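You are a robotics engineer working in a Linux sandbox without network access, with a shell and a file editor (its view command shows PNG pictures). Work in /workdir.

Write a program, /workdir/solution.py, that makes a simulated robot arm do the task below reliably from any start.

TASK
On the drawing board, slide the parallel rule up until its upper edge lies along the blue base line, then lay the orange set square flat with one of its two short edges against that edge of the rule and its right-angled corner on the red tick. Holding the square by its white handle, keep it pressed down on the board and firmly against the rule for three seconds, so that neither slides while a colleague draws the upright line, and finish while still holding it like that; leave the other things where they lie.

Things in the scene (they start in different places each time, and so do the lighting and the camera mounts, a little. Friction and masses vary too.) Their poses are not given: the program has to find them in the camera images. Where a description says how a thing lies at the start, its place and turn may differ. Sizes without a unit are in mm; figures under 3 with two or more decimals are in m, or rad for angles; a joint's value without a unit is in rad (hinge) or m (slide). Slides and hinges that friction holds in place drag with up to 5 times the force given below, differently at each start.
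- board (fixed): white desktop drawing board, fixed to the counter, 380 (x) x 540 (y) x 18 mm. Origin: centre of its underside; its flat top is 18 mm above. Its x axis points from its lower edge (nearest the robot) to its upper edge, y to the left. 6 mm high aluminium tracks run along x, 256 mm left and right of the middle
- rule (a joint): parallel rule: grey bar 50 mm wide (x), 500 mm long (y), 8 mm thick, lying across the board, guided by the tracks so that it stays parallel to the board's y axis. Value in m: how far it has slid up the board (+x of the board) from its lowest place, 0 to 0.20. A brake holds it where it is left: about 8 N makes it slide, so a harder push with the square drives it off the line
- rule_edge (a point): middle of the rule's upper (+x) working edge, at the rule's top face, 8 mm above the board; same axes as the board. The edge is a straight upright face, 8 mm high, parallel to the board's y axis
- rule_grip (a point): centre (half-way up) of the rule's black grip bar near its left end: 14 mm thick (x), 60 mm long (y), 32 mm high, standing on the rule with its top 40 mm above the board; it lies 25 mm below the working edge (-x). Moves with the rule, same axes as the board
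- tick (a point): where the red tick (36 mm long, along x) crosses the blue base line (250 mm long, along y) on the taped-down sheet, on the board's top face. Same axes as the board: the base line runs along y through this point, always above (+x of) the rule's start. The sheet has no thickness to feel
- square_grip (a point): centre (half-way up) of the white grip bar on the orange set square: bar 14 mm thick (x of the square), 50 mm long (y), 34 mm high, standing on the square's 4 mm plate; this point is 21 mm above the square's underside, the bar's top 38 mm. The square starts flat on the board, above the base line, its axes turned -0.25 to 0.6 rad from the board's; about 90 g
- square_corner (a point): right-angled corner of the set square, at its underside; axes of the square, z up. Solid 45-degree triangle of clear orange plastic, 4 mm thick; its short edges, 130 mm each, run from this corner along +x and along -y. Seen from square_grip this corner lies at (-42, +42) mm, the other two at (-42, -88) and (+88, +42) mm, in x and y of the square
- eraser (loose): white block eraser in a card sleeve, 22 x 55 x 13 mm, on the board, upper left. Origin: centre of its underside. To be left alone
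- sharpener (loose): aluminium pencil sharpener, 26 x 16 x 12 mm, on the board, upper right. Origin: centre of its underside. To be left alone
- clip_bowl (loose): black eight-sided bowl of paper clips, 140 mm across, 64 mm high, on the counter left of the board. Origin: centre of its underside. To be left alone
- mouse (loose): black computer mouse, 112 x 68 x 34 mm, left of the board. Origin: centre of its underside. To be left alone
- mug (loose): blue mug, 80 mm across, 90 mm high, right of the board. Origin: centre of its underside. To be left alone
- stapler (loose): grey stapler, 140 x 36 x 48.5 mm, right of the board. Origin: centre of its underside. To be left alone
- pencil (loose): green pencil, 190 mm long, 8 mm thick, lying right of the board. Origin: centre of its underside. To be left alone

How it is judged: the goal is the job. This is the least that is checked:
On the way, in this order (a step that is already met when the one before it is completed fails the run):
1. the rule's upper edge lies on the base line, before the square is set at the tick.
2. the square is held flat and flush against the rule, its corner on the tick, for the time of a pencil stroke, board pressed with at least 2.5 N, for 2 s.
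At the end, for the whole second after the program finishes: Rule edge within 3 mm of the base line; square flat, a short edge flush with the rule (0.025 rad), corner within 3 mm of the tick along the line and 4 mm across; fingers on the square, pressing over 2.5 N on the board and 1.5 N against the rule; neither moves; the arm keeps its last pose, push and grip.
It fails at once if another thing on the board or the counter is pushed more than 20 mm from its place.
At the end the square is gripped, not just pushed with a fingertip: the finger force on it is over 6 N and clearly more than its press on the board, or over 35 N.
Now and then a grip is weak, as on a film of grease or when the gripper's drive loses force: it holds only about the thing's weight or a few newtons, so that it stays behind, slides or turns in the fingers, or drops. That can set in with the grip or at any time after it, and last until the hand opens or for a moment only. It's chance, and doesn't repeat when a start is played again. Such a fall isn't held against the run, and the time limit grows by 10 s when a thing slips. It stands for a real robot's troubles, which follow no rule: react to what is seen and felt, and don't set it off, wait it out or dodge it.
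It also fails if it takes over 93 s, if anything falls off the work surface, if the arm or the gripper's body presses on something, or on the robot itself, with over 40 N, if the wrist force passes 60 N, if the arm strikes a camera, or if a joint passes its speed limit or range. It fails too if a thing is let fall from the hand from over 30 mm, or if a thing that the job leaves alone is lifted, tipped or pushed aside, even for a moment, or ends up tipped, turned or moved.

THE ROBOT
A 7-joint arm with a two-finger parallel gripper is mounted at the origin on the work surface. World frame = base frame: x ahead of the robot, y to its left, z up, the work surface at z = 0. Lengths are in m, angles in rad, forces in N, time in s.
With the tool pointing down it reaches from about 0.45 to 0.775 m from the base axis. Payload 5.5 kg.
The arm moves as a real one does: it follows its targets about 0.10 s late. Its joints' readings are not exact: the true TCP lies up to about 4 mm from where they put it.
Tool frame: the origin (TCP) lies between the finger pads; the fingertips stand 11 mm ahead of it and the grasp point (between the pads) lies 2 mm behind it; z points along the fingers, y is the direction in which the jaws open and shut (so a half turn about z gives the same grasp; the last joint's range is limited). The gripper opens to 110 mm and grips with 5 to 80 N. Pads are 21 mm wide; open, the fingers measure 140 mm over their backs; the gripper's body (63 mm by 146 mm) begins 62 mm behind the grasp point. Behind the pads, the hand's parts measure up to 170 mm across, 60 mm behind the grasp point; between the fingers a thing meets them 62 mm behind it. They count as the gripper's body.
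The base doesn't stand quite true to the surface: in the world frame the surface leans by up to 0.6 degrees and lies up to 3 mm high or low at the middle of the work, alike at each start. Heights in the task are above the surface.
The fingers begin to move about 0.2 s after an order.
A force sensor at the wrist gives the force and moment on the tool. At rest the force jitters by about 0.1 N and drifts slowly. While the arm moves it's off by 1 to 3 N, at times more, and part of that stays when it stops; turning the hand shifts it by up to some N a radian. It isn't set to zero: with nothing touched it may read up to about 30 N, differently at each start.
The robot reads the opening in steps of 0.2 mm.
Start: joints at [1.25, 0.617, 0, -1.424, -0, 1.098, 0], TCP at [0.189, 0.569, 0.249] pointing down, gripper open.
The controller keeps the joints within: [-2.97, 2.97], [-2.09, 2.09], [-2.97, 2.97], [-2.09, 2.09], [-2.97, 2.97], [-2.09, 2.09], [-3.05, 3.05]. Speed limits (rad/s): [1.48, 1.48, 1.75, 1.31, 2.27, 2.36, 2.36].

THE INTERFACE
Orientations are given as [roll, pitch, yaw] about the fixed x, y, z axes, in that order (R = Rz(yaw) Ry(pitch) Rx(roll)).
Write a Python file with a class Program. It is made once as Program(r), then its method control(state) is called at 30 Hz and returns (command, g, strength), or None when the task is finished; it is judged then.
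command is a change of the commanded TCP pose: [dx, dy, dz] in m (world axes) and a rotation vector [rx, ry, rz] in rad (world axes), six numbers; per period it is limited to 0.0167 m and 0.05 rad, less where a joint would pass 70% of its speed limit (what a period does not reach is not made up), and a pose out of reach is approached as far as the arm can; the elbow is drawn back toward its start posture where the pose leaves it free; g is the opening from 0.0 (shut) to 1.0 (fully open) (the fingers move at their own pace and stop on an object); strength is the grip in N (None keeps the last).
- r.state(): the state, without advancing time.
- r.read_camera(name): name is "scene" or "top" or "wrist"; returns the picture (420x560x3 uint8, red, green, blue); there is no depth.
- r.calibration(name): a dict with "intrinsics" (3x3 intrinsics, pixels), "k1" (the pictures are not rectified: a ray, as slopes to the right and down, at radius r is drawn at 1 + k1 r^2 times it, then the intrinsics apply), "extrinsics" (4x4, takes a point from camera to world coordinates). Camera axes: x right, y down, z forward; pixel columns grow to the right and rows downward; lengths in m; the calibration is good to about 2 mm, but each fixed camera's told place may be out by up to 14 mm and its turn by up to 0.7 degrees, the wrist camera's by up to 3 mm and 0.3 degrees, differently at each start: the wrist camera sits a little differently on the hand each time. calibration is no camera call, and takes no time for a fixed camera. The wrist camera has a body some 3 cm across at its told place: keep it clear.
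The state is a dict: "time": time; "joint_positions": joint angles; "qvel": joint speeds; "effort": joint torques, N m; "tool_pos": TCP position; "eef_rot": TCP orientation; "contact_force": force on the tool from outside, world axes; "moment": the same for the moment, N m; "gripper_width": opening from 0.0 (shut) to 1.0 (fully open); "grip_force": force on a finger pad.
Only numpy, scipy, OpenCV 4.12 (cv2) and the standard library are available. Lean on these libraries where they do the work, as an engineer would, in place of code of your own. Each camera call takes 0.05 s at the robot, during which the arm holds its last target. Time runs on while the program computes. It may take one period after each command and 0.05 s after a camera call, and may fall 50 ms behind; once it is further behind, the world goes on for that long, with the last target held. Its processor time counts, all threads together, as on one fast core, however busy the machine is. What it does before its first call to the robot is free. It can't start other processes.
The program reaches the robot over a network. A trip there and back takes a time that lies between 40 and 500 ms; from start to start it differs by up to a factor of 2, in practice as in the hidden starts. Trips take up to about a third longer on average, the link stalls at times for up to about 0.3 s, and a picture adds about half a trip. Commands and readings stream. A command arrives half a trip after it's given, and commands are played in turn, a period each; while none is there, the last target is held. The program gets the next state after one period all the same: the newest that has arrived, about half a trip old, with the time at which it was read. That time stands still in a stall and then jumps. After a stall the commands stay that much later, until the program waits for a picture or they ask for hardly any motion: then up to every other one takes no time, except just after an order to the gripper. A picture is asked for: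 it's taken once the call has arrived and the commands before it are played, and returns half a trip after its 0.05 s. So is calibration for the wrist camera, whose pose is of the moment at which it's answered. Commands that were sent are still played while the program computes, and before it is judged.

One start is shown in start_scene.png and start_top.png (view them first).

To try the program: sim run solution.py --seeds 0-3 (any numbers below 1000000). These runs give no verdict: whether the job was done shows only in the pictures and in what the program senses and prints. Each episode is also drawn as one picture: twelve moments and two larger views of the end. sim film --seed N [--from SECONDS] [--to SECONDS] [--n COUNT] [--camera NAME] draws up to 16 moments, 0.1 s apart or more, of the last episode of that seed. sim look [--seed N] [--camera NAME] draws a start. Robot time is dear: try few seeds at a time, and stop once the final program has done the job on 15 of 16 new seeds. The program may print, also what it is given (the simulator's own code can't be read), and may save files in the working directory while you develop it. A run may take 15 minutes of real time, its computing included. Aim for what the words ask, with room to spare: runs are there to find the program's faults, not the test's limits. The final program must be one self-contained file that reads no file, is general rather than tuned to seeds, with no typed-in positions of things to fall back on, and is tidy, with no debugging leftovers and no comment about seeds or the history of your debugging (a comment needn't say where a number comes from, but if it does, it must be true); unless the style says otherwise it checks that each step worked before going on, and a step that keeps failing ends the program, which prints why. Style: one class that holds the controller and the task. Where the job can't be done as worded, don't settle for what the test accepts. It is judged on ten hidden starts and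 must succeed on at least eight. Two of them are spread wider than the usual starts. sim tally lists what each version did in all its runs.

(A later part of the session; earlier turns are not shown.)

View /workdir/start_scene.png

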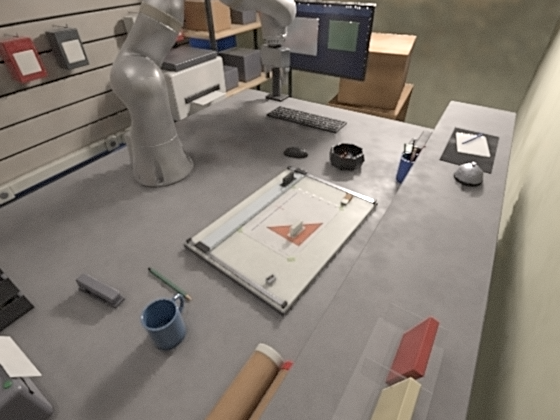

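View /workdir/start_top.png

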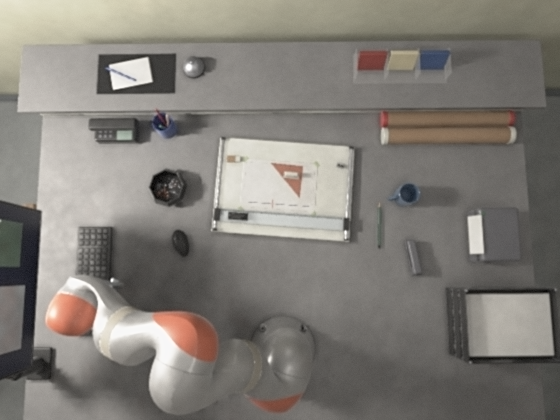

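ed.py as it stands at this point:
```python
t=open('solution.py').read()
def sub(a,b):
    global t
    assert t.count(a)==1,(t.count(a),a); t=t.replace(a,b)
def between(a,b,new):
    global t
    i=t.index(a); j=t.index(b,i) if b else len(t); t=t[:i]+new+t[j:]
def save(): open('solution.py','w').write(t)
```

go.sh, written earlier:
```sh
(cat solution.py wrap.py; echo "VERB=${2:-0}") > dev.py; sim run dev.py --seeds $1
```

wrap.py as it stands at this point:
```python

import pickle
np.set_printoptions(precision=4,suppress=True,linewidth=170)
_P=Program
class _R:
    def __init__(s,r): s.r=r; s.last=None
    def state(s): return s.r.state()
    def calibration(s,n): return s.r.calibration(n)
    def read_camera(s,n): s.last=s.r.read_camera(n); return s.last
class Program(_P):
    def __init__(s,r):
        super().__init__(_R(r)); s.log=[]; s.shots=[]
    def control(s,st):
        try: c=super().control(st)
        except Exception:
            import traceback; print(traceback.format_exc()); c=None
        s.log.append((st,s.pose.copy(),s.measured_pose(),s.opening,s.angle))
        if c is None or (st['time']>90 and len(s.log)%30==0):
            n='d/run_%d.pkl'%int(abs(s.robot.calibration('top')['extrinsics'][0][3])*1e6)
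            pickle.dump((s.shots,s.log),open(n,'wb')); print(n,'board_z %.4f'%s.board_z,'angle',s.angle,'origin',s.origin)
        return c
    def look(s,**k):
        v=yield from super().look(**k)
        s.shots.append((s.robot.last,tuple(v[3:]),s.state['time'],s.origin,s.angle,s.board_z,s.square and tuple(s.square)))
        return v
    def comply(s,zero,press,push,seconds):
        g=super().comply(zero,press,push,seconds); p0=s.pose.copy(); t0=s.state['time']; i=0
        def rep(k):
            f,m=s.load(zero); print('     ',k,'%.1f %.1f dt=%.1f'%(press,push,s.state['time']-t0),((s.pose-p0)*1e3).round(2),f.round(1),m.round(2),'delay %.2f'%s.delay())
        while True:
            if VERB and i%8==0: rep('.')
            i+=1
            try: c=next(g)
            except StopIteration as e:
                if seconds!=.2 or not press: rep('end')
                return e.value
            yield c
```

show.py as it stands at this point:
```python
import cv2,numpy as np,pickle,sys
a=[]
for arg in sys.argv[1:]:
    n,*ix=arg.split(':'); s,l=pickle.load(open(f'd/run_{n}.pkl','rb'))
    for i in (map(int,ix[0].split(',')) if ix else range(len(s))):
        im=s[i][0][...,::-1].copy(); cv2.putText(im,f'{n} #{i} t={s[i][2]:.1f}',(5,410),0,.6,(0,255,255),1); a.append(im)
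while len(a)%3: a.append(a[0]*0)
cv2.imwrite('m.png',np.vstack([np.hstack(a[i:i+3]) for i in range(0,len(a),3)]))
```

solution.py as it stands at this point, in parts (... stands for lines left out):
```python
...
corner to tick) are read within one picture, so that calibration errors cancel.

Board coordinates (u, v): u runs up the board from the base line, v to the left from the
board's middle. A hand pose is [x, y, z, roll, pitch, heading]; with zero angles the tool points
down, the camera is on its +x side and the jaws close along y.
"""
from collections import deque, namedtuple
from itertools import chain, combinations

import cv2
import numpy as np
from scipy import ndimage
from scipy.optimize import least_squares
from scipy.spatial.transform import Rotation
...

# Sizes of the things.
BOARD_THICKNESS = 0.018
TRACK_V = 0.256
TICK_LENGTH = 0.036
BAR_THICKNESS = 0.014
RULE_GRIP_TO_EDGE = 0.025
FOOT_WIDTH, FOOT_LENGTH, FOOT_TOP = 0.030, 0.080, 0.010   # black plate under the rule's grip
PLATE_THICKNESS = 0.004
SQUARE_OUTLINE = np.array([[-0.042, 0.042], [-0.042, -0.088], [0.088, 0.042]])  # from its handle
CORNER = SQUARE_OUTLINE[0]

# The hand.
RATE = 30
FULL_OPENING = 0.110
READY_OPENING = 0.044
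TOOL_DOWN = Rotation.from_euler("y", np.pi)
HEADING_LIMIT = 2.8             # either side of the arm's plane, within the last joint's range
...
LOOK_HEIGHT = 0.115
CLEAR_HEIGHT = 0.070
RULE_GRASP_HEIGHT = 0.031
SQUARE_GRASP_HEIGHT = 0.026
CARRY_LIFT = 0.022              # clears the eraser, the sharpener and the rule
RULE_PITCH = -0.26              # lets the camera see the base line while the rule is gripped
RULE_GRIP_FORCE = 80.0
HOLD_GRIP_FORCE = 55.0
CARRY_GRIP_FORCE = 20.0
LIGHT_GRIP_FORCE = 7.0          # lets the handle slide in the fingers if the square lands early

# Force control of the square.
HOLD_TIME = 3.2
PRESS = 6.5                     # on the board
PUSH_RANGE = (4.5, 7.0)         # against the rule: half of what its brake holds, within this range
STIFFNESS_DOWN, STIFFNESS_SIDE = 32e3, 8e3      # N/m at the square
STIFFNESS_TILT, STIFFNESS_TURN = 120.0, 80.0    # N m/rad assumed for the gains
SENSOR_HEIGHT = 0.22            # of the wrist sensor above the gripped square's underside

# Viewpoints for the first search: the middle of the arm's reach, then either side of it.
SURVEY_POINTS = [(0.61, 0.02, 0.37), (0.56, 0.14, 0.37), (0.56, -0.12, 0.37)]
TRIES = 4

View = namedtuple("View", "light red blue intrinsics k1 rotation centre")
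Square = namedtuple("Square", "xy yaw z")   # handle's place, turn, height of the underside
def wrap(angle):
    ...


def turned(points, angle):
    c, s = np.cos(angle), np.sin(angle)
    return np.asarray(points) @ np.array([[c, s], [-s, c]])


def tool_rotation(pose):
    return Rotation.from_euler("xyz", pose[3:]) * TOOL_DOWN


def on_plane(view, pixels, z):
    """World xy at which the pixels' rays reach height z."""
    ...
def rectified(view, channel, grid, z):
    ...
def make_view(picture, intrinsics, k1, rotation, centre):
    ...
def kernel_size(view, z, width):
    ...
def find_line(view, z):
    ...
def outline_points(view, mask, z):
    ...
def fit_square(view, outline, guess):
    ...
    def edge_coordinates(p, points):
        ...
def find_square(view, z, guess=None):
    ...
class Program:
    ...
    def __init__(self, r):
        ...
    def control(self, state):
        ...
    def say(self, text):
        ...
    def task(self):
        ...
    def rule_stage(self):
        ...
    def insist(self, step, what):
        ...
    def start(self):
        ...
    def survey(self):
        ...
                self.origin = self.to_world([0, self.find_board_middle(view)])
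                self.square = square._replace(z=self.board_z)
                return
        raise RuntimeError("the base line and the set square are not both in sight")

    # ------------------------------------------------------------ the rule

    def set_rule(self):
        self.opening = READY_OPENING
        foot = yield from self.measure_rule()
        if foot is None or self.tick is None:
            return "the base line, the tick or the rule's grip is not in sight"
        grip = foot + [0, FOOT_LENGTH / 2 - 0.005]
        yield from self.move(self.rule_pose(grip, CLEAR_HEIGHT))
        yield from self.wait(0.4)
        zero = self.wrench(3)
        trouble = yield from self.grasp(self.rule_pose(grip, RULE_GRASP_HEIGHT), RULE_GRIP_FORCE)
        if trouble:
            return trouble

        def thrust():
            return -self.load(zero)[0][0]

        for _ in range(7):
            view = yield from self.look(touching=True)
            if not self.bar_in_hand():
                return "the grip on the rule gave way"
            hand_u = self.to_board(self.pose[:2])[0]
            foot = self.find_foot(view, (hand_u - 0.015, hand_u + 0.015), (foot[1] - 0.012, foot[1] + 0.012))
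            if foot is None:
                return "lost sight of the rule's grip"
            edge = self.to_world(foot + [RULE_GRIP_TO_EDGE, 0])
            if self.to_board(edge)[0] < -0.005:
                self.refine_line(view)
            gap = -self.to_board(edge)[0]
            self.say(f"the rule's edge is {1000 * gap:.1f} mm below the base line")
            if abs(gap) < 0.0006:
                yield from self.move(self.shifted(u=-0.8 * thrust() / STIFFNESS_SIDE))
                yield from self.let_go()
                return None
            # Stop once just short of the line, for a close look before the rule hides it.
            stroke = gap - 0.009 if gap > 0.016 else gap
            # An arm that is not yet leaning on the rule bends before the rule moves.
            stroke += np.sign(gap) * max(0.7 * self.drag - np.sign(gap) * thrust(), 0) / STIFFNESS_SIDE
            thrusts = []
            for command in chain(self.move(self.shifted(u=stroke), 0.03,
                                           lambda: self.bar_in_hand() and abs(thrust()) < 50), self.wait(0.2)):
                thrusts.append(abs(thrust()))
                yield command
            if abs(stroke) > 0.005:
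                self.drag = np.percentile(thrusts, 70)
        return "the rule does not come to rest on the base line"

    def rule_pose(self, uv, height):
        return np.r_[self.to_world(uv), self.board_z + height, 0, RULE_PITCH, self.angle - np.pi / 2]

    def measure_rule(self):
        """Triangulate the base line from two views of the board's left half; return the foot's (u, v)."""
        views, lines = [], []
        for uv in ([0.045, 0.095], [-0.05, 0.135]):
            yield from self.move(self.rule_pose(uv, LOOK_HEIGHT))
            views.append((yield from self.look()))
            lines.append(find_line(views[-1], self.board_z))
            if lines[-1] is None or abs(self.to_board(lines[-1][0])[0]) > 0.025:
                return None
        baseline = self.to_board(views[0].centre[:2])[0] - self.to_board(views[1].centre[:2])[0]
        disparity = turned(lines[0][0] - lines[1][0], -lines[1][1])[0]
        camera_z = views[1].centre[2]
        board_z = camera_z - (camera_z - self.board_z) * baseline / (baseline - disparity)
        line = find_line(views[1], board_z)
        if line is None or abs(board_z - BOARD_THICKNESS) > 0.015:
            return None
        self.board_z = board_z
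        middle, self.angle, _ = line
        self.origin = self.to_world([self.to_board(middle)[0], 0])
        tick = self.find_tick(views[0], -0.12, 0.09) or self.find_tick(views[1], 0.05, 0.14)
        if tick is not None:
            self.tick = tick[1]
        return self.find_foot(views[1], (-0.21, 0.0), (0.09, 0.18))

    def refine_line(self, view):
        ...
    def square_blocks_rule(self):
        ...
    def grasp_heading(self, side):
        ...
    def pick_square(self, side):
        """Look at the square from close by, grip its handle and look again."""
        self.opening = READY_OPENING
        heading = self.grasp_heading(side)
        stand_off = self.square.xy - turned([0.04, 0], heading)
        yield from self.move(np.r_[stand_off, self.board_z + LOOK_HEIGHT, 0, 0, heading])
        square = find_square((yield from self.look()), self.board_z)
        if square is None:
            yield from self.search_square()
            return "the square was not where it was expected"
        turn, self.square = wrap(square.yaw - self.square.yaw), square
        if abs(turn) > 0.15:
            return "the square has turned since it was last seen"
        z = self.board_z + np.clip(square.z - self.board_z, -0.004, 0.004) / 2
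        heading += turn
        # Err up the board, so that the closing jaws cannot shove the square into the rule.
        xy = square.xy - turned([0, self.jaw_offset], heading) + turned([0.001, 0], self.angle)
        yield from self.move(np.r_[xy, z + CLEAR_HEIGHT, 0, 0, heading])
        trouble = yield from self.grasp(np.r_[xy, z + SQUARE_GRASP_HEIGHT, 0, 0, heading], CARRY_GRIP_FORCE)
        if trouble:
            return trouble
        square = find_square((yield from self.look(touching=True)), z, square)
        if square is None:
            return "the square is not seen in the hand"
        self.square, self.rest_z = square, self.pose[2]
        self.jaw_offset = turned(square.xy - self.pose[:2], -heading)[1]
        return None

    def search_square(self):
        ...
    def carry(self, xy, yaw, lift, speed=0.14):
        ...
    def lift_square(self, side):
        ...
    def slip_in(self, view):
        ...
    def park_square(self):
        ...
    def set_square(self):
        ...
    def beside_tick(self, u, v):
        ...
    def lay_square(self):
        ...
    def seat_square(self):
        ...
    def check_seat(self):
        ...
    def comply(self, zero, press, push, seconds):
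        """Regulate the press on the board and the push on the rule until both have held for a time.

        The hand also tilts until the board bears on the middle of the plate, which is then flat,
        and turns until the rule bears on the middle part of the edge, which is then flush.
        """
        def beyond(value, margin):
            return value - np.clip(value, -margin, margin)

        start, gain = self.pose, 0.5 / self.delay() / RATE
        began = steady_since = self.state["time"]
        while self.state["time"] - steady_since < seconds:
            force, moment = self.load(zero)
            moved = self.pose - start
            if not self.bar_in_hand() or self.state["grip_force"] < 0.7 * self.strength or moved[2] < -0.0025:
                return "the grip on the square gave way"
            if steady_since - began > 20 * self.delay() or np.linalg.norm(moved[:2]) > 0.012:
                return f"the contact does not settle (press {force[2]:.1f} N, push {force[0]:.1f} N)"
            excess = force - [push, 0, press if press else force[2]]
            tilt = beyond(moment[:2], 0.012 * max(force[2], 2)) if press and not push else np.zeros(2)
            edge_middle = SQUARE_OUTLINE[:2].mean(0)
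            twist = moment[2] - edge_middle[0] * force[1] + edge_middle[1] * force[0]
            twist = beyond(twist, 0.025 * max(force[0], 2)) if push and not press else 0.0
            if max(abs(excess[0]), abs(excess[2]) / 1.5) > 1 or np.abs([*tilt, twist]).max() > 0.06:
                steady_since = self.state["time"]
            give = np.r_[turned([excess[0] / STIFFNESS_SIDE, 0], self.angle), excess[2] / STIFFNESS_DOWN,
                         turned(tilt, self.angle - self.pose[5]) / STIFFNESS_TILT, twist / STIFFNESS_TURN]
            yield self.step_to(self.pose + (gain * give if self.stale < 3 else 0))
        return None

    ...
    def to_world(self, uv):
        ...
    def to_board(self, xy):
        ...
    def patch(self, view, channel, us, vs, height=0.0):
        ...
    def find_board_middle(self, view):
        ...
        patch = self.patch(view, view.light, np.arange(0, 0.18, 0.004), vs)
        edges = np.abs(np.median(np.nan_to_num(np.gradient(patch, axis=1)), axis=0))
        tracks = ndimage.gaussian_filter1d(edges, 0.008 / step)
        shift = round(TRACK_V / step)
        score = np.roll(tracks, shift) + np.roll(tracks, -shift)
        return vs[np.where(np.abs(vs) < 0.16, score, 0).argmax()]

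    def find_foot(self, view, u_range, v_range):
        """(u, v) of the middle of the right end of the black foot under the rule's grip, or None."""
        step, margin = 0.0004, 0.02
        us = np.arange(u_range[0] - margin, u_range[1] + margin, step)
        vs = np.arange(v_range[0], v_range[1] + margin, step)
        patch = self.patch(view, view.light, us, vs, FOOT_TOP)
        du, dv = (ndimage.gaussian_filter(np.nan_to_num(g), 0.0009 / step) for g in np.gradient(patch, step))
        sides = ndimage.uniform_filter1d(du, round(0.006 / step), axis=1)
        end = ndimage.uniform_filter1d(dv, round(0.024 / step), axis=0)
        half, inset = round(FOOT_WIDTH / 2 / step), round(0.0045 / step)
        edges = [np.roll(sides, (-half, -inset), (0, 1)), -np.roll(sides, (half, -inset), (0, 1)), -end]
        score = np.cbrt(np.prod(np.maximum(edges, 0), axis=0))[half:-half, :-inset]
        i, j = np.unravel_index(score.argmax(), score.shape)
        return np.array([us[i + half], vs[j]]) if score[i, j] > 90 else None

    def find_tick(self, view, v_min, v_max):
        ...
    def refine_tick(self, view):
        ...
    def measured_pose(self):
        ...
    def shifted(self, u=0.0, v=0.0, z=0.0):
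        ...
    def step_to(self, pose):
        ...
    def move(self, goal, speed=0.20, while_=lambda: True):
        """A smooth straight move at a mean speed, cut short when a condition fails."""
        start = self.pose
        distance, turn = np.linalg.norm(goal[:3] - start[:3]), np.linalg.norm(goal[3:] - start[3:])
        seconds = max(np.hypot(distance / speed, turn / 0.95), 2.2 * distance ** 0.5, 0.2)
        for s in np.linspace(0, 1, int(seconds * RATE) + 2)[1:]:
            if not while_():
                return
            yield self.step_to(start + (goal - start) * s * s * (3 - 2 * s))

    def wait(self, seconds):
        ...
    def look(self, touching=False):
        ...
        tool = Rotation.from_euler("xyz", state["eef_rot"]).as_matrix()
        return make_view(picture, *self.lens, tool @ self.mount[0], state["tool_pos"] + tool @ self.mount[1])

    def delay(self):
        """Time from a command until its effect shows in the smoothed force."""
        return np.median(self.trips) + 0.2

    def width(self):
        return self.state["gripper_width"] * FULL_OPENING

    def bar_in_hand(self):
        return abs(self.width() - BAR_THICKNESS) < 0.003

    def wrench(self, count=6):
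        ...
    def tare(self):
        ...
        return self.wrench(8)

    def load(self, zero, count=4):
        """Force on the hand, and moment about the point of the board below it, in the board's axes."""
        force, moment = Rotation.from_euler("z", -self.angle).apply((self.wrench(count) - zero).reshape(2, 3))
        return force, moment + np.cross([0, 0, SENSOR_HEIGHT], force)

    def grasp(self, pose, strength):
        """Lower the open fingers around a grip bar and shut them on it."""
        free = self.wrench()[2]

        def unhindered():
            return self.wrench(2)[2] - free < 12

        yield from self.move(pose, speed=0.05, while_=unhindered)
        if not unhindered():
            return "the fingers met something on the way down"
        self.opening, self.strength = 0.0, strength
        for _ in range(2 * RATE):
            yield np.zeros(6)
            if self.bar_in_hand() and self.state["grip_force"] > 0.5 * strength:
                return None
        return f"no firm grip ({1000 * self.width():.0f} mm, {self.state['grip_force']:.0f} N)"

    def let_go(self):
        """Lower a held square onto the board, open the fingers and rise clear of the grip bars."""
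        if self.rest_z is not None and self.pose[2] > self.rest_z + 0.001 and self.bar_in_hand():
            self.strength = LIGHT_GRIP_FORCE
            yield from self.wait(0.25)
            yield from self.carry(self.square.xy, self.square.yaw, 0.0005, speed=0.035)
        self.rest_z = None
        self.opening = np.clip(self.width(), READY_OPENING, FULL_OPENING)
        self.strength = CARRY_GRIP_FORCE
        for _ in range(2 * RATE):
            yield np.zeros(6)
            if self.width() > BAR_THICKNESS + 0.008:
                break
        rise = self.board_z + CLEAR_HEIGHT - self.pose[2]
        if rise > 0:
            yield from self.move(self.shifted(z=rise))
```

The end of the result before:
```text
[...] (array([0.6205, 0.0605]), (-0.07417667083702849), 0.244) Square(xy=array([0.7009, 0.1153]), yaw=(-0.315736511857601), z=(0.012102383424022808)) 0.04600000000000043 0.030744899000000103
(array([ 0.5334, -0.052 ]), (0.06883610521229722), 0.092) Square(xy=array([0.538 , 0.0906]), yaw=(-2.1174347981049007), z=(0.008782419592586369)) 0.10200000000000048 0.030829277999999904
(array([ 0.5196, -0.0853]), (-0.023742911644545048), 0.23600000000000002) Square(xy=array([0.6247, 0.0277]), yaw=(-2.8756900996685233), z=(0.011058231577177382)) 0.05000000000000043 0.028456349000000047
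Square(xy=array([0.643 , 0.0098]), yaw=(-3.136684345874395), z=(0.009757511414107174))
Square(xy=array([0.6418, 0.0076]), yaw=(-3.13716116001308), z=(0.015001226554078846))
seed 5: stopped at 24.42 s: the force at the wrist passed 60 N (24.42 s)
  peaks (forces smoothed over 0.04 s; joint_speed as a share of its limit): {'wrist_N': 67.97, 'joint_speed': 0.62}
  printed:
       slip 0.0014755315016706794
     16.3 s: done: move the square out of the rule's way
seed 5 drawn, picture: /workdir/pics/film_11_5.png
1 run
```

```bash
cd /workdir; sim film --seed 5 --from 22.6 --to 24.5 --n 12 --camera wrist | tee /tmp/o; cp $(grep -o '/workdir.*png' /tmp/o) m.png; python3 -c "
import pickle,numpy as np
np.set_printoptions(precision=2,suppress=True,linewidth=170)
s,l=pickle.load(open('d/run_304985.pkl','rb'))
f0=None
for i,(st,p,m,o,a) in enumerate(l):
    t=st['time']
    if 8.9<t<14.3 and (t<10.6 or i%3==0):
        if f0 is None:f0=st['contact_force']
        print('%.2f'%t,p[:3]*1e3,(m-p)[:3]*1e3,o,'%.1f %.1f'%(st['gripper_width']*110,st['grip_force']),st['contact_force']-f0)
"
```

View /workdir/m.png

```text
picture: /workdir/pics/part_0_5.png
8.91 [460.38 140.46  59.59] [ 0.06  0.01 25.07] 0.044 44.1 0.0 [0. 0. 0.]
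8.95 [460.38 140.46  57.5 ] [ 0.07  0.02 25.19] 0.044 44.1 0.0 [0.13 0.21 0.4 ]
8.98 [460.38 140.46  55.57] [ 0.08  0.02 25.29] 0.044 44.1 0.0 [ 1.27 -0.4   0.04]
9.02 [460.38 140.46  53.85] [ 0.07  0.01 25.  ] 0.044 44.1 0.0 [ 0.53  0.22 -0.29]
9.02 [460.38 140.46  52.37] [ 0.07  0.01 26.49] 0.044 44.1 0.0 [ 0.53  0.22 -0.29]
9.05 [460.38 140.46  51.16] [ 0.07  0.02 25.55] 0.044 44.1 0.0 [ 0.17  1.21 -0.4 ]
9.12 [460.38 140.46  50.25] [ 0.03  0.02 21.92] 0.044 44.1 0.0 [ 0.64 -0.02 -0.78]
9.15 [460.38 140.46  49.68] [ 0.03 -0.01 20.31] 0.044 44.1 0.0 [0.59 0.02 0.  ]
9.18 [460.38 140.46  49.48] [ 0.02  0.   18.25] 0.044 44.1 0.0 [0.39 0.09 0.13]
9.22 [460.38 140.46  49.48] [ 0.04 -0.   15.97] 0.0 44.1 0.0 [-0.28  0.76 -0.01]
9.24 [460.38 140.46  49.48] [ 0.04  0.02 14.25] 0.0 44.1 0.0 [-0.38  0.43 -0.22]
9.29 [460.38 140.46  49.48] [ 0.01 -0.02 10.88] 0.0 44.1 0.0 [-0.6   0.02  0.03]
9.32 [460.38 140.46  49.48] [0.01 0.01 9.31] 0.0 44.1 0.0 [-0.48 -0.6  -0.51]
9.35 [460.38 140.46  49.48] [ 0.02 -0.01  7.34] 0.0 44.1 0.0 [-0.61  0.33 -0.45]
9.39 [460.38 140.46  49.48] [-0.   -0.01  5.12] 0.0 44.1 0.0 [-0.66 -0.11 -0.74]
9.42 [460.38 140.46  49.48] [-0.01 -0.04  3.96] 0.0 44.1 0.0 [-0.95  0.58 -0.6 ]
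9.45 [460.38 140.46  49.48] [-0.01 -0.02  2.63] 0.0 44.1 0.0 [-0.45 -0.23 -0.32]
9.49 [460.38 140.46  49.48] [-0.05 -0.05  1.35] 0.0 44.1 0.0 [-0.15  0.03 -0.62]
9.52 [460.38 140.46  49.48] [-0.06 -0.06  0.83] 0.0 44.1 0.0 [-0.07  0.04 -0.67]
9.55 [460.38 140.46  49.48] [-0.06 -0.05  0.41] 0.0 44.1 0.0 [-0.23  0.08 -0.31]
9.58 [460.38 140.46  49.48] [-0.03 -0.02  0.18] 0.0 44.1 0.0 [ 0.08  0.19 -0.26]
9.62 [460.38 140.46  49.48] [-0.   -0.01  0.1 ] 0.0 44.1 0.0 [-0.1   0.16 -0.08]
9.65 [460.38 140.46  49.48] [-0.01 -0.01  0.03] 0.0 44.1 0.0 [-0.05  0.15 -0.41]
9.68 [460.38 140.46  49.48] [ 0.01 -0.    0.03] 0.0 43.4 0.0 [-0.11  0.37 -0.22]
9.72 [460.38 140.46  49.48] [-0.   -0.02  0.  ] 0.0 34.9 0.0 [-0.14  0.28 -0.02]
9.76 [460.38 140.46  49.48] [-0.   -0.02  0.02] 0.0 24.1 0.0 [0.07 0.35 0.07]
9.78 [460.38 140.46  49.48] [ 0.01 -0.02  0.01] 0.0 15.2 10.5 [-2.4   4.71  0.54]
9.82 [460.38 140.46  49.48] [-0.17 -0.01 -0.01] 0.0 13.7 80.0 [-1.79  0.47  1.98]
9.85 [460.38 140.46  49.48] [-0.17 -0.03 -0.02] 0.0 13.7 80.0 [-2.68  0.82  1.76]
9.88 [460.38 140.46  49.48] [-0.13 -0.02 -0.01] 0.0 13.7 80.0 [-2.85  0.52  1.96]
9.92 [460.38 140.46  49.48] [-0.14 -0.03  0.  ] 0.0 13.7 80.0 [-2.82  0.64  1.74]
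9.95 [460.38 140.46  49.48] [-0.18  0.01 -0.03] 0.0 13.7 80.0 [-2.83  0.51  1.79]
9.98 [460.38 140.46  49.48] [-0.17 -0.01 -0.02] 0.0 13.7 80.0 [-2.82  0.42  1.83]
10.02 [460.38 140.46  49.48] [-0.19 -0.04 -0.03] 0.0 13.7 80.0 [-2.66  0.84  1.62]
10.04 [460.38 140.46  49.48] [-0.14  0.    0.01] 0.0 13.7 80.0 [-2.82  0.65  1.69]
10.09 [460.38 140.46  49.48] [-0.16 -0.03 -0.01] 0.0 13.7 80.0 [-2.86  0.57  1.96]
10.12 [460.38 140.46  49.48] [-0.17 -0.05 -0.01] 0.0 13.7 80.0 [-2.89  0.49  1.6 ]
10.57 [460.58 140.46  49.48] [-0.33 -0.11  0.02] 0.0 13.7 80.0 [-2.37 -0.27  2.11]
10.62 [461.14 140.47  49.48] [-0.87 -0.09  0.02] 0.0 13.7 80.0 [-2.31 -0.32  1.89]
10.72 [464.49 140.54  49.48] [-4.23 -0.21  0.01] 0.0 13.7 80.0 [-2.32 -0.74  2.03]
10.82 [469.23 140.64  49.48] [-8.98 -0.31  0.01] 0.0 13.7 80.0 [-2.08 -0.52  2.2 ]
10.92 [473.97 140.74  49.48] [-13.6   -0.35  -0.02] 0.0 13.7 80.0 [-11.56   1.89   7.5 ]
11.02 [477.31 140.81  49.48] [-15.05  -0.34  -0.03] 0.0 13.7 80.0 [-13.13   2.1   10.11]
11.08 [478.08 140.82  49.48] [-13.18  -0.31  -0.01] 0.0 13.7 80.0 [-13.03   2.66   9.67]
11.19 [478.08 140.82  49.48] [-8.19 -0.23 -0.01] 0.0 13.7 80.0 [-12.16   2.7   10.82]
11.32 [478.08 140.82  49.48] [-4.09 -0.19  0.02] 0.0 13.7 80.0 [-12.55   1.67  11.06]
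11.43 [478.08 140.82  49.48] [-2.   -0.1   0.04] 0.0 13.7 80.0 [-12.17   1.72  11.67]
11.49 [478.08 140.82  49.48] [-1.04 -0.09  0.03] 0.0 13.7 80.0 [-12.2    1.58  11.76]
11.62 [478.08 140.82  49.48] [-0.7  -0.09  0.05] 0.0 13.7 80.0 [-12.34   1.54  12.01]
12.17 [480.64 140.88  49.48] [-3.23 -0.21  0.05] 0.0 13.7 80.0 [-11.69   0.39  11.8 ]
12.27 [485.39 140.98  49.48] [-7.97 -0.32  0.05] 0.0 13.7 80.0 [-12.2    0.69  12.07]
12.38 [487.96 141.03  49.48] [-10.54  -0.35   0.04] 0.0 13.7 80.0 [-12.17   0.73  12.18]
12.47 [487.96 141.03  49.48] [-9.86 -0.3   0.05] 0.0 13.7 80.0 [-13.74   0.55  12.89]
12.57 [487.96 141.03  49.48] [-6.47 -0.23  0.07] 0.0 13.7 80.0 [-13.03   1.46  13.24]
12.64 [487.96 141.03  49.48] [-3.73 -0.18  0.09] 0.0 13.7 80.0 [-11.89   0.73  13.53]
12.78 [487.96 141.03  49.48] [-0.85 -0.12  0.07] 0.0 13.7 80.0 [-12.11   1.19  13.71]
12.88 [487.96 141.03  49.48] [-0.7  -0.12  0.09] 0.0 13.7 80.0 [-12.32   1.25  13.7 ]
13.38 [487.96 141.03  49.48] [-0.63 -0.18  0.09] 0.044 13.7 80.0 [-11.94   0.23  14.08]
13.45 [487.96 141.03  49.48] [-0.62 -0.18  0.1 ] 0.044 13.7 80.0 [-12.06   0.22  13.79]
13.55 [487.96 141.03  49.48] [-0.62 -0.18  0.1 ] 0.044 13.7 80.0 [-11.9    0.27  14.  ]
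13.66 [487.96 141.03  49.48] [-0.61 -0.19  0.1 ] 0.044 13.7 80.0 [-12.01   0.31  13.92]
13.78 [487.96 141.03  49.48] [-0.56 -0.16  0.08] 0.044 15.2 0.0 [ 0.78  0.46 -0.16]
13.86 [487.96 141.03  51.64] [-0.02  0.01 -2.15] 0.044 36.0 0.0 [-0.12  0.05 -0.16]
13.95 [487.96 141.03  60.85] [  0.02  -0.01 -11.35] 0.044 42.8 0.0 [-0.17  0.45 -0.08]
14.07 [487.96 141.03  73.13] [ -0.    -0.01 -23.65] 0.044 43.8 0.0 [-0.14  0.51 -0.1 ]
14.16 [487.96 141.03  83.88] [ -0.01  -0.02 -34.12] 0.044 44.1 0.0 [-0.55  0.47 -0.93]
14.25 [487.96 141.03  88.48] [ -0.1   -0.04 -35.31] 0.044 44.1 0.0 [-0.43  0.47 -2.04]
```

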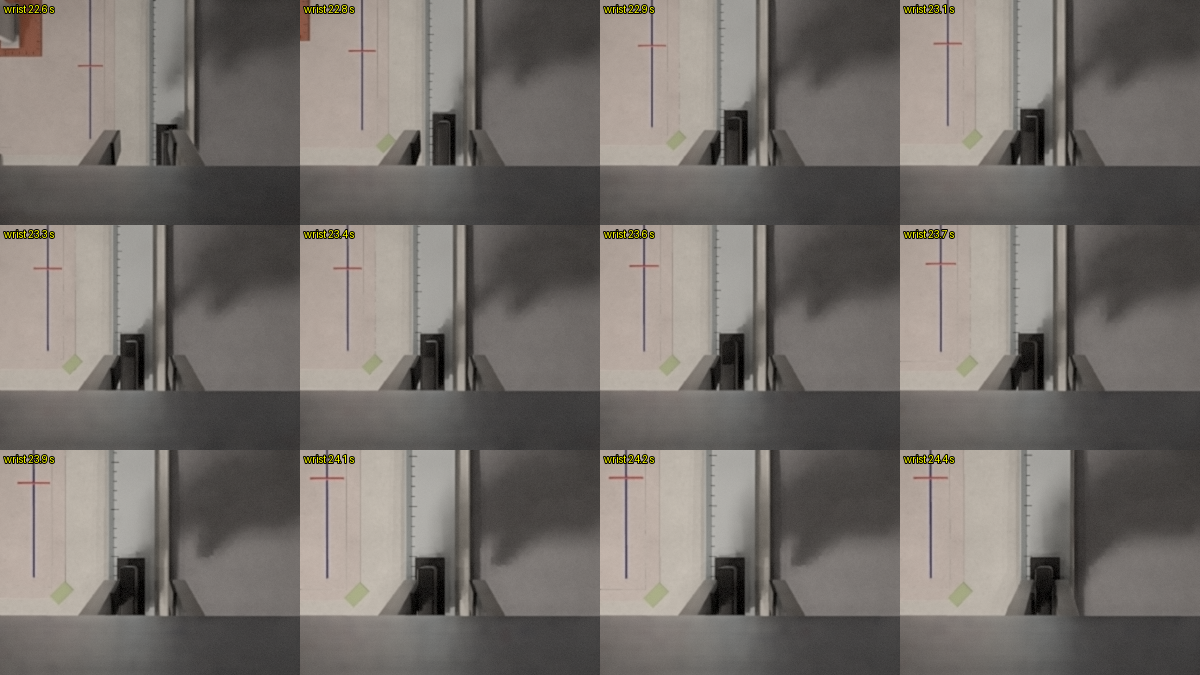

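```bash
cd /workdir; python3 - <<'E'
from ed import *
between('    def set_rule','    def rule_pose','''    def set_rule(self):
        self.opening = READY_OPENING
        foot = yield from self.measure_rule()
        if foot is None or self.tick is None:
            return "the base line, the tick or the rule's grip is not in sight"
        yield from self.move(self.rule_pose(foot + FOOT_TO_GRASP, CLEAR_HEIGHT))
        foot = self.find_foot((yield from self.look()), foot - 0.015, foot + 0.015)
        if foot is None:
            return "the rule's grip is not below the hand"
        zero = self.wrench(1)
        trouble = yield from self.grasp(self.rule_pose(foot + FOOT_TO_GRASP, RULE_GRASP_HEIGHT))
        if trouble:
            return trouble
        self.strength = RULE_GRIP_FORCE
        gap = -foot[0] - RULE_GRIP_TO_EDGE
        for _ in range(6):
            # Stop once just short of the line, for a close look before the rule hides it.
            trouble = yield from self.slide_rule(gap - 0.008 if gap > 0.015 else gap, zero)
            if trouble:
                return trouble
            view = yield from self.look(touching=True)
            foot = self.to_board(self.pose[:2]) - FOOT_TO_GRASP
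            foot = self.find_foot(view, foot - 0.015, foot + 0.015)
            if foot is None or not self.bar_in_hand():
                return "the rule's grip is no longer in the hand"
            edge = self.to_world(foot + [RULE_GRIP_TO_EDGE, 0])
            if self.to_board(edge)[0] < -0.005:
                self.refine_line(view)
            gap = -self.to_board(edge)[0]
            self.say(f"the rule's edge is {1000 * gap:.1f} mm below the base line")
            if abs(gap) < 0.0006:
                give = 0.8 * self.load(zero)[0][0] / STIFFNESS_SIDE
                yield from self.move(self.shifted(u=give, z=SAG * give))
                yield from self.let_go()
                return None
        return "the rule does not come to rest on the base line"

    def slide_rule(self, stroke, zero):
        """Slide the gripped rule by a stroke, yielding to the forces across its tracks."""
        direction = np.sign(stroke)
        thrusts = [-self.load(zero)[0][0]]
        # An arm that is not yet leaning on the rule bends before the rule moves.
        stroke = abs(stroke) + max(0.7 * self.drag - direction * thrusts[0], 0) / STIFFNESS_SIDE
        # The first millimetres, in which the load builds up, are taken slowly.
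        lead_in = min(stroke, 0.006) if direction * thrusts[0] < 5 else 0.0
        steps = np.r_[lead_in * easing(lead_in / 0.005), (stroke - lead_in) * easing(0.3 + stroke / 0.03),
                      np.zeros(RATE // 5)]
        for step in steps:
            force = self.load(zero)[0]
            if not self.bar_in_hand():
                return "the grip on the rule gave way"
            if np.linalg.norm(force) > 52:
                return "the rule is stuck"
            give = force * self.gain() / [np.inf, 2 * STIFFNESS_SIDE, STIFFNESS_DOWN]
            give[2] += SAG * (-force[0] - thrusts[-1]) / STIFFNESS_SIDE
            thrusts.append(-force[0])
            yield self.step_to(self.shifted(direction * step, *give[1:]))
        if stroke > 0.005:
            self.drag = np.percentile(np.abs(thrusts), 70)
        return None

''')
sub('import chain, combinations','import combinations')
sub('''FOOT_WIDTH, FOOT_LENGTH, FOOT_TOP = 0.030, 0.080, 0.010   # black plate under the rule's grip
''','''FOOT_WIDTH, FOOT_TOP = 0.030, 0.010     # black plate under the rule's grip
FOOT_TO_GRASP = np.array([0, 0.035])    # from that plate's right end to where the fingers go
''')
sub('''SENSOR_HEIGHT = ''','''SAG = 0.15                      # drop of the hand per length that a side load bends it back
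SENSOR_HEIGHT = ''')
sub('[-0.05, 0.135]','[-0.055, 0.165]')
sub('(-0.21, 0.0), (0.09, 0.18))','(-0.21, 0.10), (0.0, 0.17))')
sub('''    def find_foot(self, view, u_range, v_range):''','''    def find_foot(self, view, low, high):''')
sub('''u_range[0] - margin, u_range[1] + margin''','low[0] - margin, high[0] + margin')
sub('''v_range[0], v_range[1] + margin''','low[1], high[1] + margin')
sub('''        return np.array([us[i + half], vs[j]]) if score[i, j] > 90''','''        print('   foot', score[i, j], us[i + half].round(4), vs[j].round(4))
        return np.array([us[i + half], vs[j]]) if score[i, j] > 120''')
sub('''def tool_rotation''','''def easing(seconds):
    """Shares of a move, one per period, that start and end smoothly."""
    s = np.linspace(0, 1, int(seconds * RATE) + 2)
    return np.diff(s * s * (3 - 2 * s))


def tool_rotation''')
between('        start = self.pose\n        distance','    def wait','''        change = goal - self.pose
        distance, turn = np.linalg.norm(change[:3]), np.linalg.norm(change[3:])
        for share in easing(max(np.hypot(distance / speed, turn / 0.93), 2.2 * distance ** 0.5, 0.2)):
            if not while_():
                return
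            yield self.step_to(self.pose + share * change)

''')
between('    def grasp(self','    def let_go','''    def grasp(self, pose):
        """Lower the open fingers around a grip bar and shut them gently on it."""
        yield from self.move(pose, speed=0.055)
        self.strength = CARRY_GRIP_FORCE
        self.opening = 2 * BAR_THICKNESS
        for _ in range(round((1.2 + self.delay()) * RATE)):
            self.opening = self.opening - 0.04 / RATE if self.opening > BAR_THICKNESS - 0.002 else 0.0
            yield np.zeros(6)
            if self.opening == 0 and self.bar_in_hand() and self.state["grip_force"] > 0.6 * self.strength:
                return None
        return f"no firm grip ({1000 * self.width():.0f} mm, {self.state['grip_force']:.0f} N)"

''')
sub('0, 0, heading], CARRY_GRIP_FORCE)','0, 0, heading])')
sub('np.clip(square.z - self.board_z, -0.004, 0.004) / 2','np.clip(square.z - self.board_z, -0.002, 0.012)')
sub('''    def width(self)''','''    def gain(self):
        """Share of a force error to yield to per period: none while the link stalls."""
        return 0.5 / self.delay() / RATE if self.stale < 3 else 0.0

    def width(self)''')
sub("start, gain = self.pose, 0.5 / self.delay() / RATE","start = self.pose")
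sub("self.pose + (gain * give if self.stale < 3 else 0)","self.pose + self.gain() * give")
save()
w=open('wrap.py').read()
w=w.replace("s.log=[]; s.shots=[]","s.n='d/run_%d.pkl'%int(abs(r.calibration('top')['extrinsics'][0][3])*1e6); s.f=open(s.n,'wb',buffering=0); print(s.n)")
i=w.index("        s.log.append");j=w.index("        return c")
w=w[:i]+"""        s.f.write(pickle.dumps((1,(st,s.pose.copy(),s.measured_pose(),s.opening,s.angle))))
        if c is None: print('board_z %.4f'%s.board_z,'angle %.3f'%s.angle,'origin',s.origin,'jaw %.4f'%s.jaw_offset)
"""+w[j:]
w=w.replace("s.shots.append((s.robot.last,tuple(v[3:]),s.state['time'],s.origin,s.angle,s.board_z,s.square and tuple(s.square)))","s.f.write(pickle.dumps((0,(s.robot.last,tuple(v[3:]),s.state['time'],s.origin,s.angle,s.board_z,s.square and tuple(s.square)))))")
open('wrap.py','w').write(w)
open('ld.py','w').write('''import pickle,numpy as np
np.set_printoptions(precision=2,suppress=True,linewidth=170)
def load(n):
    o=([],[]);f=open(f'd/run_{n}.pkl','rb')
    try:
        while 1: k,x=pickle.load(f);o[k].append(x)
    except (EOFError,pickle.UnpicklingError): return o
if __name__=='__main__':
    import sys
    s,l=load(sys.argv[1]);a,b,k=map(float,sys.argv[2:5]);f0=None
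    for i,(st,p,m,o,an) in enumerate(l):
        t=st['time']
        if a<t<b and i%k==0:
            if f0 is None:f0=st['contact_force']
            print('%.2f'%t,p*1e3,'%.0f %.1f %.1f'%(o*1e3,st['gripper_width']*110,st['grip_force']),st['contact_force']-f0)
''')
s=open('show.py').read().replace("pickle.load(open(f'd/run_{n}.pkl','rb'))","load(n)");open('show.py','w').write('from ld import load\n'+s)
E
rm d/run_*; sh go.sh 5 1
```

```text
seed 5: ran (75.03 s)
  peaks (forces smoothed over 0.04 s; joint_speed as a share of its limit): {'wrist_N': 42.97, 'joint_speed': 0.66}
  printed:
    d/run_288569.pkl
       slip 0.001112375681637301
     16.6 s: done: move the square out of the rule's way
       foot 402.15555 -0.1088 0.1368
       foot 402.95236 -0.109 0.1366
       foot 446.46872 -0.0339 0.1364
     30.3 s: the rule's edge is 8.9 mm below the base line
       foot 448.9197 -0.025 0.1363
     31.9 s: the rule's edge is -0.0 mm below the base line
     33.1 s: done: slide the rule onto the base line
       slip 0.06811765040176782
     41.7 s: the square slid in the fingers
       slip 0.0020816476210872015
       slip 0.0015164144603295182
       tick (np.float64(-0.0004999999999999866), np.float64(0.05594697976788452)) 0.05373219190964323
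          . 6.5 0.0 dt=0.0 [0. 0. 0. 0. 0. 0.] [ 0.4 -0.   1.7] [ 0.08 -0.11 -0.01] delay 0.44
          . 6.5 0.0 dt=0.3 [ 0.01 -0.   -0.05 -0.26 -0.14  0.  ] [0.4 0.  1.8] [ 0.06 -0.12 -0.  ] delay 0.44
          . 6.5 0.0 dt=0.5 [ 0.03 -0.   -0.09 -0.52 -0.27  0.  ] [ 0.4 -0.1  2. ] [ 0.06 -0.15 -0.02] delay 0.44
          . 6.5 0.0 dt=0.8 [ 0.04 -0.   -0.13 -0.85 -0.39  0.  ] [-0.1 -0.5  2.5] [ 0.1  -0.19 -0.03] delay 0.44
          . 6.5 0.0 dt=1.1 [ 0.02 -0.   -0.17 -1.3  -0.56  0.  ] [-0.5 -0.5  3.1] [ 0.09 -0.22 -0.03] delay 0.44
          . 6.5 0.0 dt=1.3 [-0.    0.   -0.2  -1.74 -0.64  0.  ] [-0.5 -0.5  3.8] [ 0.06 -0.16 -0.03] delay 0.44
          . 6.5 0.0 dt=1.6 [-0.02  0.   -0.22 -2.07 -0.64  0.  ] [-0.6 -0.4  4.1] [ 0.01 -0.17 -0.03] delay 0.44
          . 6.5 0.0 dt=1.9 [-0.05  0.   -0.24 -2.37 -0.64  0.  ] [-0.6 -0.3  4.4] [-0.01 -0.16 -0.03] delay 0.44
          . 6.5 0.0 dt=2.2 [-0.07  0.   -0.26 -2.64 -0.62  0.  ] [-0.5 -0.1  4.4] [-0.04 -0.16 -0.03] delay 0.44
          . 6.5 0.0 dt=2.4 [-0.08  0.   -0.28 -2.85 -0.61  0.  ] [-0.3  0.2  4.7] [-0.09 -0.12 -0.03] delay 0.44
          . 6.5 0.0 dt=2.6 [-0.09  0.   -0.3  -2.96 -0.51  0.  ] [-0.2  0.4  4.8] [-0.11 -0.1  -0.03] delay 0.44
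          . 6.5 0.0 dt=2.9 [-0.09  0.   -0.31 -3.04 -0.4   0.  ] [-0.2  0.7  5.1] [-0.11 -0.08 -0.03] delay 0.44
          . 6.5 0.0 dt=3.2 [-0.1   0.01 -0.32 -3.12 -0.26  0.  ] [-0.3  0.9  5.6] [-0.13 -0.1  -0.03] delay 0.44
          . 6.5 0.0 dt=3.5 [-0.11  0.01 -0.33 -3.17 -0.11  0.  ] [-0.4  0.9  5.8] [-0.12 -0.1  -0.05] delay 0.44
          end 6.5 0.0 dt=3.6 [-0.12  0.01 -0.33 -3.21 -0.07  0.  ] [-0.3  0.7  6. ] [-0.07 -0.09 -0.03] delay 0.44
       tick (np.float64(0.0002500000000000141), np.float64(0.05580990347193076)) 0.05594697976788452
          . 0.0 6.0 dt=0.0 [0. 0. 0. 0. 0. 0.] [-0.1 -0.   0. ] [ 0.   -0.02  0.  ] delay 0.44
          . 0.0 6.0 dt=0.2 [-0.23  0.01  0.    0.    0.    0.  ] [ 0.2 -0.2 -0.1] [ 0.04  0.05 -0.01] delay 0.44
          . 0.0 6.0 dt=0.5 [-0.45  0.02  0.    0.    0.    0.  ] [ 0.2 -0.   0. ] [ 0.    0.04 -0.  ] delay 0.44
          . 0.0 6.0 dt=0.8 [-0.65  0.03  0.    0.    0.   -0.02] [ 1.4 -0.3 -0.2] [ 0.03  0.02 -0.04] delay 0.44
          . 0.0 6.0 dt=1.1 [-0.8   0.04  0.    0.    0.   -0.28] [ 3.  -0.6 -0.5] [ 0.04  0.02 -0.08] delay 0.44
          . 0.0 6.0 dt=1.3 [-0.89  0.05  0.    0.    0.   -0.66] [ 4.3 -0.6 -0.8] [ 0.03  0.   -0.09] delay 0.44
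          . 0.0 6.0 dt=1.6 [-0.94  0.05  0.    0.    0.   -1.05] [ 5.2 -0.6 -1.2] [ 0.06  0.01 -0.09] delay 0.44
          . 0.0 6.0 dt=1.9 [-0.97  0.05  0.    0.    0.   -1.39] [ 5.7 -0.4 -1.4] [ 0.04 -0.01 -0.06] delay 0.44
          end 0.0 6.0 dt=2.1 [-0.97  0.05  0.    0.    0.   -1.55] [ 6.  -0.2 -1.5] [ 0.02  0.   -0.04] delay 0.44
          . 6.5 6.0 dt=0.0 [0. 0. 0. 0. 0. 0.] [ 5.9 -0.3 -0.3] [0.05 0.02 0.  ] delay 0.44
          . 6.5 6.0 dt=0.3 [-0.01  0.   -0.05  0.    0.    0.  ] [ 5.8 -0.2  1.4] [ 0.    0.15 -0.01] delay 0.44
          . 6.5 6.0 dt=0.5 [-0.02  0.   -0.1   0.    0.    0.  ] [ 5.6 -0.4  1.5] [ 0.05  0.12 -0.01] delay 0.44
          . 6.5 6.0 dt=0.8 [-0.04  0.   -0.15  0.    0.    0.  ] [ 5.7 -0.3  1.5] [ 0.01  0.11 -0.01] delay 0.44
          . 6.5 6.0 dt=1.1 [-0.04  0.   -0.2   0.    0.    0.  ] [ 6.  -0.4  1.6] [ 0.01  0.15 -0.01] delay 0.44
          . 6.5 6.0 dt=1.3 [-0.04  0.   -0.24  0.    0.    0.  ] [ 5.9 -0.5  1.6] [ 0.04  0.13 -0.01] delay 0.44
          . 6.5 6.0 dt=1.6 [-0.04  0.   -0.29  0.    0.    0.  ] [ 6.  -0.5  1.7] [ 0.02  0.15 -0.01] delay 0.44
          . 6.5 6.0 dt=1.8 [-0.05  0.   -0.33  0.    0.    0.  ] [ 5.9 -0.5  2.1] [ 0.02  0.16 -0.02] delay 0.44
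          . 6.5 6.0 dt=2.1 [-0.05  0.   -0.37  0.    0.    0.  ] [ 5.7 -0.5  2.9] [-0.    0.18 -0.02] delay 0.44
          . 6.5 6.0 dt=2.4 [-0.07  0.   -0.4   0.    0.    0.  ] [ 5.6 -0.5  3.7] [-0.02  0.21 -0.02] delay 0.44
          . 6.5 6.0 dt=2.7 [-0.08  0.   -0.43  0.    0.    0.  ] [ 5.7 -0.5  4.4] [-0.01  0.25 -0.01] delay 0.44
          . 6.5 6.0 dt=2.9 [-0.09  0.   -0.44  0.    0.    0.  ] [ 5.7 -0.4  4.9] [-0.03  0.28 -0.01] delay 0.44
          . 6.5 6.0 dt=3.2 [-0.1   0.01 -0.46  0.    0.    0.  ] [ 5.7 -0.5  5.2] [-0.01  0.27 -0.01] delay 0.44
          end 6.5 6.0 dt=3.3 [-0.11  0.01 -0.46  0.    0.    0.  ] [ 5.7 -0.5  5.3] [-0.03  0.27 -0.01] delay 0.44
     69.3 s: the corner is 1.1 mm above and -0.0 mm left of the tick, skew -0.003 rad
          . 6.5 6.0 dt=0.0 [0. 0. 0. 0. 0. 0.] [ 5.7 -0.6  5.6] [ 0.    0.28 -0.01] delay 0.44
          . 6.5 6.0 dt=0.3 [-0.01  0.   -0.01  0.    0.    0.  ] [ 5.9 -0.5  5.6] [-0.03  0.31 -0.01] delay 0.44
          . 6.5 6.0 dt=0.5 [-0.02  0.   -0.02  0.    0.    0.  ] [ 5.9 -0.5  5.7] [-0.02  0.31 -0.02] delay 0.44
          . 6.5 6.0 dt=0.8 [-0.02  0.   -0.02  0.    0.    0.  ] [ 5.8 -0.5  5.9] [-0.02  0.3  -0.01] delay 0.44
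          . 6.5 6.0 dt=1.1 [-0.03  0.   -0.03  0.    0.    0.  ] [ 5.9 -0.6  6. ] [ 0.    0.31 -0.01] delay 0.44
          . 6.5 6.0 dt=1.3 [-0.04  0.   -0.03  0.    0.    0.  ] [ 5.9 -0.6  6.1] [ 0.01  0.32 -0.01] delay 0.44
          . 6.5 6.0 dt=1.6 [-0.04  0.   -0.04  0.    0.    0.  ] [ 5.9 -0.5  6.2] [-0.02  0.3  -0.01] delay 0.44
          . 6.5 6.0 dt=1.9 [-0.04  0.   -0.04  0.    0.    0.  ] [ 5.9 -0.6  6.1] [-0.01  0.31 -0.02] delay 0.44
          . 6.5 6.0 dt=2.1 [-0.04  0.   -0.04  0.    0.    0.  ] [ 5.9 -0.5  6.3] [-0.01  0.3  -0.01] delay 0.44
          . 6.5 6.0 dt=2.4 [-0.05  0.   -0.04  0.    0.    0.  ] [ 5.8 -0.6  6.4] [-0.01  0.28 -0.02] delay 0.44
          . 6.5 6.0 dt=2.7 [-0.05  0.   -0.05  0.    0.    0.  ] [ 6.  -0.4  6.4] [-0.03  0.33 -0.01] delay 0.44
          . 6.5 6.0 dt=2.9 [-0.05  0.   -0.05  0.    0.    0.  ] [ 6.1 -0.5  6.3] [-0.01  0.34 -0.01] delay 0.44
          . 6.5 6.0 dt=3.2 [-0.04  0.   -0.05  0.    0.    0.  ] [ 6.1 -0.5  6.5] [-0.01  0.33 -0.02] delay 0.44
          end 6.5 6.0 dt=3.2 [-0.04  0.   -0.05  0.    0.    0.  ] [ 6.1 -0.5  6.5] [-0.01  0.33 -0.02] delay 0.44
     73.3 s: the corner is 1.1 mm above and 0.0 mm left of the tick, skew -0.003 rad
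          . 6.5 6.0 dt=0.0 [0. 0. 0. 0. 0. 0.] [ 5.9 -0.6  6.5] [ 0.    0.32 -0.01] delay 0.43
     73.5 s: press 6.5 N, push 5.9 N (the rule slid at 12 N), grip 55 N
     73.5 s: done: hold the square at the tick
    board_z 0.0163 angle -0.052 origin [ 0.5925 -0.0348] jaw -0.0001
seed 5 drawn, picture: /workdir/pics/film_12_5.png
1 run
```

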